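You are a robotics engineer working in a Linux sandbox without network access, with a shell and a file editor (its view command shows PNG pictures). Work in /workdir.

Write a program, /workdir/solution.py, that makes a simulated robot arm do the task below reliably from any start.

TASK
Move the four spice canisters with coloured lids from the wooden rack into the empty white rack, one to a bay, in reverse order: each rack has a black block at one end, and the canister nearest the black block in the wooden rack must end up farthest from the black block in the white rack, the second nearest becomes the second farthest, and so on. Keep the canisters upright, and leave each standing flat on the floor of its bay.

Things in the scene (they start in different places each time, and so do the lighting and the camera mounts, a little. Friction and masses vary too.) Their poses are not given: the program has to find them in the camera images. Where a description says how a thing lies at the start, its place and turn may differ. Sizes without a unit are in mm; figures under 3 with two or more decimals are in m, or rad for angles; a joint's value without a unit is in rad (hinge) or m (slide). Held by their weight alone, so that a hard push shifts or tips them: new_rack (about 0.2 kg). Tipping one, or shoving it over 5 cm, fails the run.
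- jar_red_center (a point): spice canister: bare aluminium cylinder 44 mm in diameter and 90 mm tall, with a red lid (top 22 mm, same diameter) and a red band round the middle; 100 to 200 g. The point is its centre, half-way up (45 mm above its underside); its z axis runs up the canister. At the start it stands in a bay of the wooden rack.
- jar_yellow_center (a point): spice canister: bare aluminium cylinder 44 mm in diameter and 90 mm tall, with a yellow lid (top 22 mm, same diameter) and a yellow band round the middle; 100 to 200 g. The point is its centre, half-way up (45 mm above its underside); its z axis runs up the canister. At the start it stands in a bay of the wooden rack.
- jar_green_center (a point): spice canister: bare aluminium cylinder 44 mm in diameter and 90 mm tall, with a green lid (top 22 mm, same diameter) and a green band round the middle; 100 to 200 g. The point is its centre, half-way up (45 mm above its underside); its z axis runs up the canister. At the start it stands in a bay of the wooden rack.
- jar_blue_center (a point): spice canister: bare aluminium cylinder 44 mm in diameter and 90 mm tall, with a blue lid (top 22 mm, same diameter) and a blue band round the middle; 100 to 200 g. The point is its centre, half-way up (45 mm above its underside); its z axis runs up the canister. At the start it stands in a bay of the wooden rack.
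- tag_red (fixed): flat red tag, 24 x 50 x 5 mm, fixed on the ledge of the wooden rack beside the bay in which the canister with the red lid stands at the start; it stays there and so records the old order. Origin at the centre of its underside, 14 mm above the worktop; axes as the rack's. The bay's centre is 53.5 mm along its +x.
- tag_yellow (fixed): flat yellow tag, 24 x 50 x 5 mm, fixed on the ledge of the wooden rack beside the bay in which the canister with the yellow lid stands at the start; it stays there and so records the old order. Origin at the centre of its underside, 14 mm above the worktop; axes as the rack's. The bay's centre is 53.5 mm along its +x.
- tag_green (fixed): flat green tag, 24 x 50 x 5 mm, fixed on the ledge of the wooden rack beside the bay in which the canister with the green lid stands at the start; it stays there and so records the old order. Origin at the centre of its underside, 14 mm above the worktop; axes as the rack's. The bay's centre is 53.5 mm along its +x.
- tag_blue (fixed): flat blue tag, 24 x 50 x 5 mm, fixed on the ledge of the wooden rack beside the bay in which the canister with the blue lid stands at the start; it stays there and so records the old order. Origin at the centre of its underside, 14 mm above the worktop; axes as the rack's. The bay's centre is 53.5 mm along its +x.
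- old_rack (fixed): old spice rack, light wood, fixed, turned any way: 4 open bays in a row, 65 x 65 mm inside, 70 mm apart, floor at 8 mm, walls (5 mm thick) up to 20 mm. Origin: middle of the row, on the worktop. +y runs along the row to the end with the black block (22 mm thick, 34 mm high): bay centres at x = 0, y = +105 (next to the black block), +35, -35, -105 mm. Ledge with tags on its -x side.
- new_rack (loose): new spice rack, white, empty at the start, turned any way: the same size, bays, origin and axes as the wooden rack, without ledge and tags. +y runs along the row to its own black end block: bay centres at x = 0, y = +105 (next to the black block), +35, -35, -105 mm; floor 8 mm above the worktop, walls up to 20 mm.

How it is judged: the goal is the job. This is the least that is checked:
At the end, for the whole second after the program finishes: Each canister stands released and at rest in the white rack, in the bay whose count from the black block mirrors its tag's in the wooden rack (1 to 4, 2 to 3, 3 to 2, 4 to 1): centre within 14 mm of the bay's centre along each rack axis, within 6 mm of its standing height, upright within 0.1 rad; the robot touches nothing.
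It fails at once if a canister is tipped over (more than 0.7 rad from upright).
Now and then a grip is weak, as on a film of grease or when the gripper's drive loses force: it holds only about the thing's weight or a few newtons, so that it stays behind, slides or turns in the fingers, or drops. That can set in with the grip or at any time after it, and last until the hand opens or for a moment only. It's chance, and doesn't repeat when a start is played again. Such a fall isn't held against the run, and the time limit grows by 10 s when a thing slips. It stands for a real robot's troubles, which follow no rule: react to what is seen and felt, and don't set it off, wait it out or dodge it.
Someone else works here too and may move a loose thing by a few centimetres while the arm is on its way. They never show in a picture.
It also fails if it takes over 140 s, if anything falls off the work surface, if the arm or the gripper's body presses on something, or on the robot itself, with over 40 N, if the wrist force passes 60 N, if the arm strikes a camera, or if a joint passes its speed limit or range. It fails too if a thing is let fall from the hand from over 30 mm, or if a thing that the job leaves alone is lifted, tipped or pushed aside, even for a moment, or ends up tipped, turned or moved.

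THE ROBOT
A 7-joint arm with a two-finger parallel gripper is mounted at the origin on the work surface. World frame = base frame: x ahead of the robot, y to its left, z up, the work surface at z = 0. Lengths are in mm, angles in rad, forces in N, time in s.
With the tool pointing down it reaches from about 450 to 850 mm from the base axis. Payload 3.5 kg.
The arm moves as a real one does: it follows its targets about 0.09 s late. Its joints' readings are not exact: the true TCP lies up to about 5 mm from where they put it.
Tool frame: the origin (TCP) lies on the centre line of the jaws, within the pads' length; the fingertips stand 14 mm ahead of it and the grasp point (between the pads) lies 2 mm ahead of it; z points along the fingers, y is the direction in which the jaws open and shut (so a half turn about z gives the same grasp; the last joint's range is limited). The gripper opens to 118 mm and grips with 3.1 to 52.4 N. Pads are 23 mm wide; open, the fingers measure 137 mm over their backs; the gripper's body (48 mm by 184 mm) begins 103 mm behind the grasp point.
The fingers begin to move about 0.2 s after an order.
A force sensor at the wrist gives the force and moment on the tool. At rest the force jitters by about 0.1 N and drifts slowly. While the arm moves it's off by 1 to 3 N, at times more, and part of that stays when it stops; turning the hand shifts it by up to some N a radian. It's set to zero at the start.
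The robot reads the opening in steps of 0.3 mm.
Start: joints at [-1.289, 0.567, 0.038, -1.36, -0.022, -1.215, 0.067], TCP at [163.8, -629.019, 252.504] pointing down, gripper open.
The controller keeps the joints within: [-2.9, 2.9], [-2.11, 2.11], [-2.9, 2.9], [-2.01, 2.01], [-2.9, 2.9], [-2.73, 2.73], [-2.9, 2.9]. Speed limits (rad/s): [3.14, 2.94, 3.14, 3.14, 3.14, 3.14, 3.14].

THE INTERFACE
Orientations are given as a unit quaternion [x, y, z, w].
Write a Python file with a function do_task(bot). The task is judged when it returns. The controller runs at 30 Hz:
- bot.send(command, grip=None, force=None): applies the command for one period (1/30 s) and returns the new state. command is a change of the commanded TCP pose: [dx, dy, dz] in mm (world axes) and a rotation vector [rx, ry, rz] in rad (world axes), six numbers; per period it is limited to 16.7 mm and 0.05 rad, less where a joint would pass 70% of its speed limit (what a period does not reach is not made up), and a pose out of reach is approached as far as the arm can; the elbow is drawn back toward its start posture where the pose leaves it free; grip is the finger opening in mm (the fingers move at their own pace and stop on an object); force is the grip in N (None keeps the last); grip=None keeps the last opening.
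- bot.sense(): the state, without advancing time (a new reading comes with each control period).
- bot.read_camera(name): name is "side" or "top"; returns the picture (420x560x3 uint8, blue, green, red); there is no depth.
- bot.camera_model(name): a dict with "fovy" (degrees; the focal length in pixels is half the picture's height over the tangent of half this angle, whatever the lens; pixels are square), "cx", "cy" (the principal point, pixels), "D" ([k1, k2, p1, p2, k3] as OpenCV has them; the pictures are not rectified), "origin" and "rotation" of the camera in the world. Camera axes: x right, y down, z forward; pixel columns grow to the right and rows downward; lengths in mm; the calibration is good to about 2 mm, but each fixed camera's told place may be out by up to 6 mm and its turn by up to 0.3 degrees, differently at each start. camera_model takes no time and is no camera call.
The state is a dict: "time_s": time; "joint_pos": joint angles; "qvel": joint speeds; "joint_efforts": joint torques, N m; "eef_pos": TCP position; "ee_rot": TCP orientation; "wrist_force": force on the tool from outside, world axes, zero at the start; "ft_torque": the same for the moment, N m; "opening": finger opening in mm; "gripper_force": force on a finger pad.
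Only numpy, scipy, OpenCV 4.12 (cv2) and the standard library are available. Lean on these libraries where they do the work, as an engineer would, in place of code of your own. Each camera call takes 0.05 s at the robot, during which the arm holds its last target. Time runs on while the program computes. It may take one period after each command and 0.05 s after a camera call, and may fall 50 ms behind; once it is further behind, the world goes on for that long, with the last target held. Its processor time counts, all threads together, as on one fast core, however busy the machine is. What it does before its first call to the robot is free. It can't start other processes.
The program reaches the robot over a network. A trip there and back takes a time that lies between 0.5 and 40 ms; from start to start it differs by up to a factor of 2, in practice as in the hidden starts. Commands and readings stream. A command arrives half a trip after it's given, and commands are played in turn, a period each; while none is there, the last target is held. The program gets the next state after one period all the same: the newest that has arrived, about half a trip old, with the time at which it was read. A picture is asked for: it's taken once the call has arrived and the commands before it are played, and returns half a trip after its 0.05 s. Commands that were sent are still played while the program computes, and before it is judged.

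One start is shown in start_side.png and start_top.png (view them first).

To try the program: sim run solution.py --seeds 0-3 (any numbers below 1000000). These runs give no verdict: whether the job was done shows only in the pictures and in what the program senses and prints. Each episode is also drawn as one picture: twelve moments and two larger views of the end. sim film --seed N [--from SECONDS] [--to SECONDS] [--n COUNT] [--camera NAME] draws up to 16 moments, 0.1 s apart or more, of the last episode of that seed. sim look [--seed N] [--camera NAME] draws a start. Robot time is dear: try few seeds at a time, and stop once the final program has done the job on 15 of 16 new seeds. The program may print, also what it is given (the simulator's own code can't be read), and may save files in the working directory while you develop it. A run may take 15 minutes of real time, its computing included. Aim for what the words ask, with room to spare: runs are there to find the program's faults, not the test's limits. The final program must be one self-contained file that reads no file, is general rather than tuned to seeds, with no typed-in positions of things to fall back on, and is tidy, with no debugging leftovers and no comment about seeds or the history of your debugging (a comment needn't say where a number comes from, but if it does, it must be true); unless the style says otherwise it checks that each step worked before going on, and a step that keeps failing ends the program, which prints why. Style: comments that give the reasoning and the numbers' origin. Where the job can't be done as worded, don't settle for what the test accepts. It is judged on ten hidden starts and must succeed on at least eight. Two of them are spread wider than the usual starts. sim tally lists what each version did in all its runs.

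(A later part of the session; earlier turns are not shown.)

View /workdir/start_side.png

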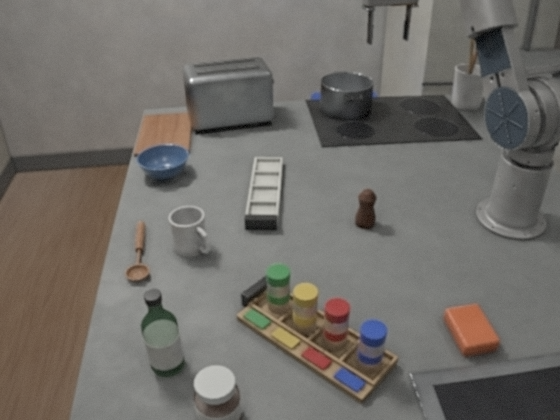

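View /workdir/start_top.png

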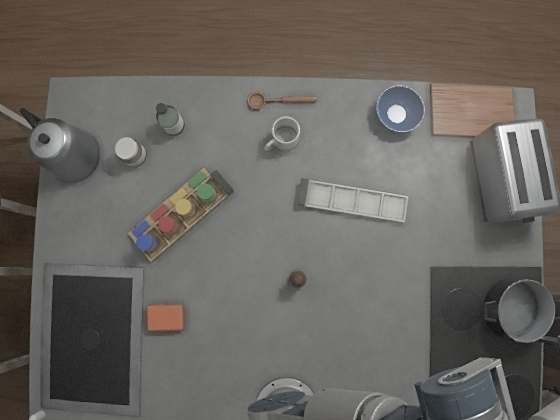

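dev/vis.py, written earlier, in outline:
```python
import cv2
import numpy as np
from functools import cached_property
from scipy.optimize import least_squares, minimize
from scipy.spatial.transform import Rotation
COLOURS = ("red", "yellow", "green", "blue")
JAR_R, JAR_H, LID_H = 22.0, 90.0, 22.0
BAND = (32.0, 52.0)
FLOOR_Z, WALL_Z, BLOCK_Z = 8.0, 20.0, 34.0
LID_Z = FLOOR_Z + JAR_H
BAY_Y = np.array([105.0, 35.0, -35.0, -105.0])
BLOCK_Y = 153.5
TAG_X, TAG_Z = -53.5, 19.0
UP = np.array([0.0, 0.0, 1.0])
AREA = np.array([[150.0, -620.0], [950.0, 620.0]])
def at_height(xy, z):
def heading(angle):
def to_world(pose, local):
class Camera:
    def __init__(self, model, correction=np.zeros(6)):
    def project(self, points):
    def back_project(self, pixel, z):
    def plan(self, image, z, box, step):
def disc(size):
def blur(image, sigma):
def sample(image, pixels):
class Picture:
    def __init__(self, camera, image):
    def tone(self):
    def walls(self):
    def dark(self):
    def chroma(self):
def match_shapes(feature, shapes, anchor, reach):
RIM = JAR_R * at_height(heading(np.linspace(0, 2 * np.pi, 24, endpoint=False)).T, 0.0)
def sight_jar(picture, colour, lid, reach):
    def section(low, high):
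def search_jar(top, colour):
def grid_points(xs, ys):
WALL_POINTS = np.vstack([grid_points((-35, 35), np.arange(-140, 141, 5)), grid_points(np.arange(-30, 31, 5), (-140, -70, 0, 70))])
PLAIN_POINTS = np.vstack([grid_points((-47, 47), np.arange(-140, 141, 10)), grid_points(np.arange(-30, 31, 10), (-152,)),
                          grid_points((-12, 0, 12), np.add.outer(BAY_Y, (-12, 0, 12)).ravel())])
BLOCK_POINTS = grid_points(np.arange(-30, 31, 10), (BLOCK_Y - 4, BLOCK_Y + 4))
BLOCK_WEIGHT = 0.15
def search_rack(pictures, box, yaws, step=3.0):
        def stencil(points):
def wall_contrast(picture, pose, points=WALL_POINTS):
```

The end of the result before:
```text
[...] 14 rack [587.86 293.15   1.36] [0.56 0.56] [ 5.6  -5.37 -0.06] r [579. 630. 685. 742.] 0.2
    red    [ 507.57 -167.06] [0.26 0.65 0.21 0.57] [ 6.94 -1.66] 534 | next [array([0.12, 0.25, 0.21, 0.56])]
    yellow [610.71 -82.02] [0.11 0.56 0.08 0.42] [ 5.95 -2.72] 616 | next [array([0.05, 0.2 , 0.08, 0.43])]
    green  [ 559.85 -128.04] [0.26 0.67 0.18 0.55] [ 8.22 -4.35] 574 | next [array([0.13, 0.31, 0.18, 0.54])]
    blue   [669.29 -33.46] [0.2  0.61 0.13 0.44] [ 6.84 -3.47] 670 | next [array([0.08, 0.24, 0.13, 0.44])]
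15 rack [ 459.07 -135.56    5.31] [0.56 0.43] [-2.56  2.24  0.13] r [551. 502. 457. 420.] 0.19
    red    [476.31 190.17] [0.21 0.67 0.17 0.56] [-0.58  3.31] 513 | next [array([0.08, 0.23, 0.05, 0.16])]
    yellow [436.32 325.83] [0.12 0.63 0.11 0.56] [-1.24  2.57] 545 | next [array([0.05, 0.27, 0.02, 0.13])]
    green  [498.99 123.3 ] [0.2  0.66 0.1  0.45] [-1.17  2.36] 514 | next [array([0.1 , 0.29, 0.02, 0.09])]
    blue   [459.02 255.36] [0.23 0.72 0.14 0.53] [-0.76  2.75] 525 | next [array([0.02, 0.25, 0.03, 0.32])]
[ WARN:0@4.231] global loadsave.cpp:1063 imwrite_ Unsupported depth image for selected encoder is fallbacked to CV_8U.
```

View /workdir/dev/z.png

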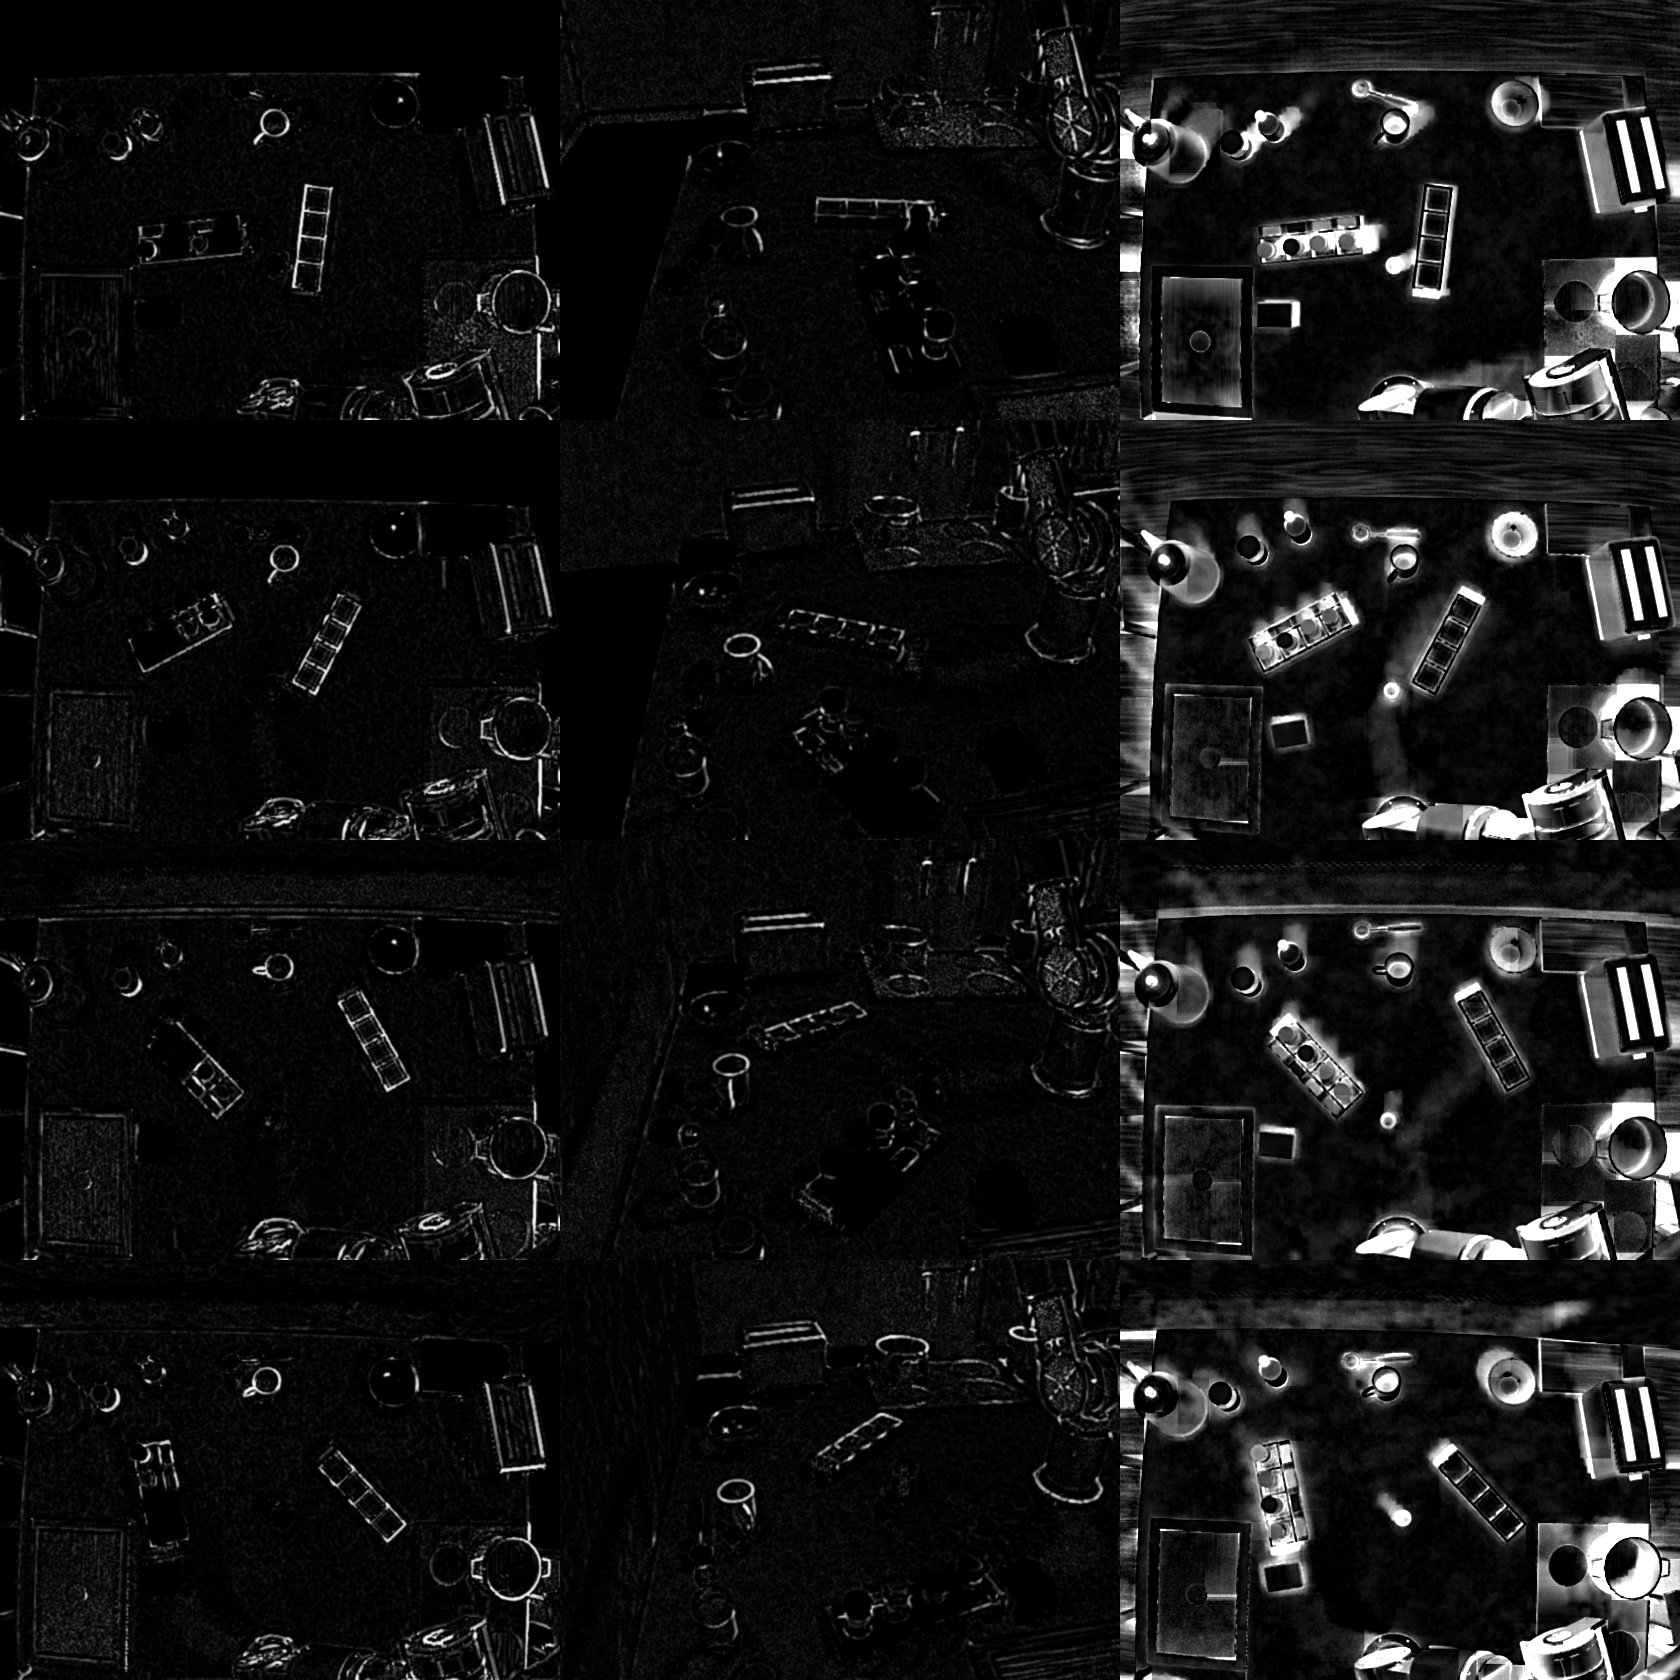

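```bash
cd /workdir; cat > dev/t2.py <<'E'
import sys,pickle,time; sys.path.insert(0,'dev')
from vis import *
rows=[];prof=[]
for s in range(16):
    d=pickle.load(open(f'dev/data/s{s}.pkl','rb'))
    P=[Picture(Camera(d[c+'_m']),np.mean(d[c],0)) for c in('top','side')]
    row=[]
    for c in COLOURS:
        l=search_jar(P[0],c)[0]
        for p,re in zip(P,(3,10)):
            a=sight_jar(p,c,l,re); l=p.camera.back_project(a[0],LID_Z)
            for im in (p.image,np.dstack([p.chroma[c]*250]*3)):
                t=cv2.resize(cv2.getRectSubPix(im,(40,56),tuple(a[0]+[0,14])),None,fx=3,fy=3,interpolation=cv2.INTER_CUBIC).clip(0,255).astype('u1')
                for q in p.camera.project(l+RIM): cv2.circle(t,tuple(np.int32(((q-a[0]-[0,14]+[19.5,27.5]+.5)*3-.5).round())),0,(255,255,0))
                row.append(t)
        v=P[1].camera.origin-l; v[2]=0; v/=np.linalg.norm(v)
        pr=sample(P[1].chroma[c],P[1].camera.project(l+v*22+np.outer(np.arange(0,91,2)-90,UP))); prof.append(pr/pr[35:42].mean())
    if s in(0,1,4,8,9,10,11,13): rows.append(np.hstack(row))
cv2.imwrite('dev/z.png',np.vstack(rows))
print([(int(h),round(float(v),2)) for h,v in zip(np.arange(0,91,2),np.median(prof,0))])
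E
python3 dev/t2.py
```

View /workdir/dev/z.png

```text
[(0, 0.0), (2, 0.0), (4, 0.0), (6, 0.0), (8, 0.0), (10, 0.0), (12, 0.0), (14, 0.0), (16, 0.0), (18, 0.0), (20, 0.0), (22, 0.08), (24, 0.25), (26, 0.45), (28, 0.66), (30, 0.87), (32, 1.05), (34, 1.21), (36, 1.29), (38, 1.29), (40, 1.26), (42, 1.15), (44, 1.04), (46, 0.82), (48, 0.62), (50, 0.42), (52, 0.24), (54, 0.12), (56, 0.02), (58, 0.01), (60, 0.0), (62, 0.0), (64, 0.04), (66, 0.13), (68, 0.26), (70, 0.44), (72, 0.65), (74, 0.86), (76, 1.06), (78, 1.22), (80, 1.34), (82, 1.43), (84, 1.51), (86, 1.56), (88, 1.62), (90, 1.67)]
```

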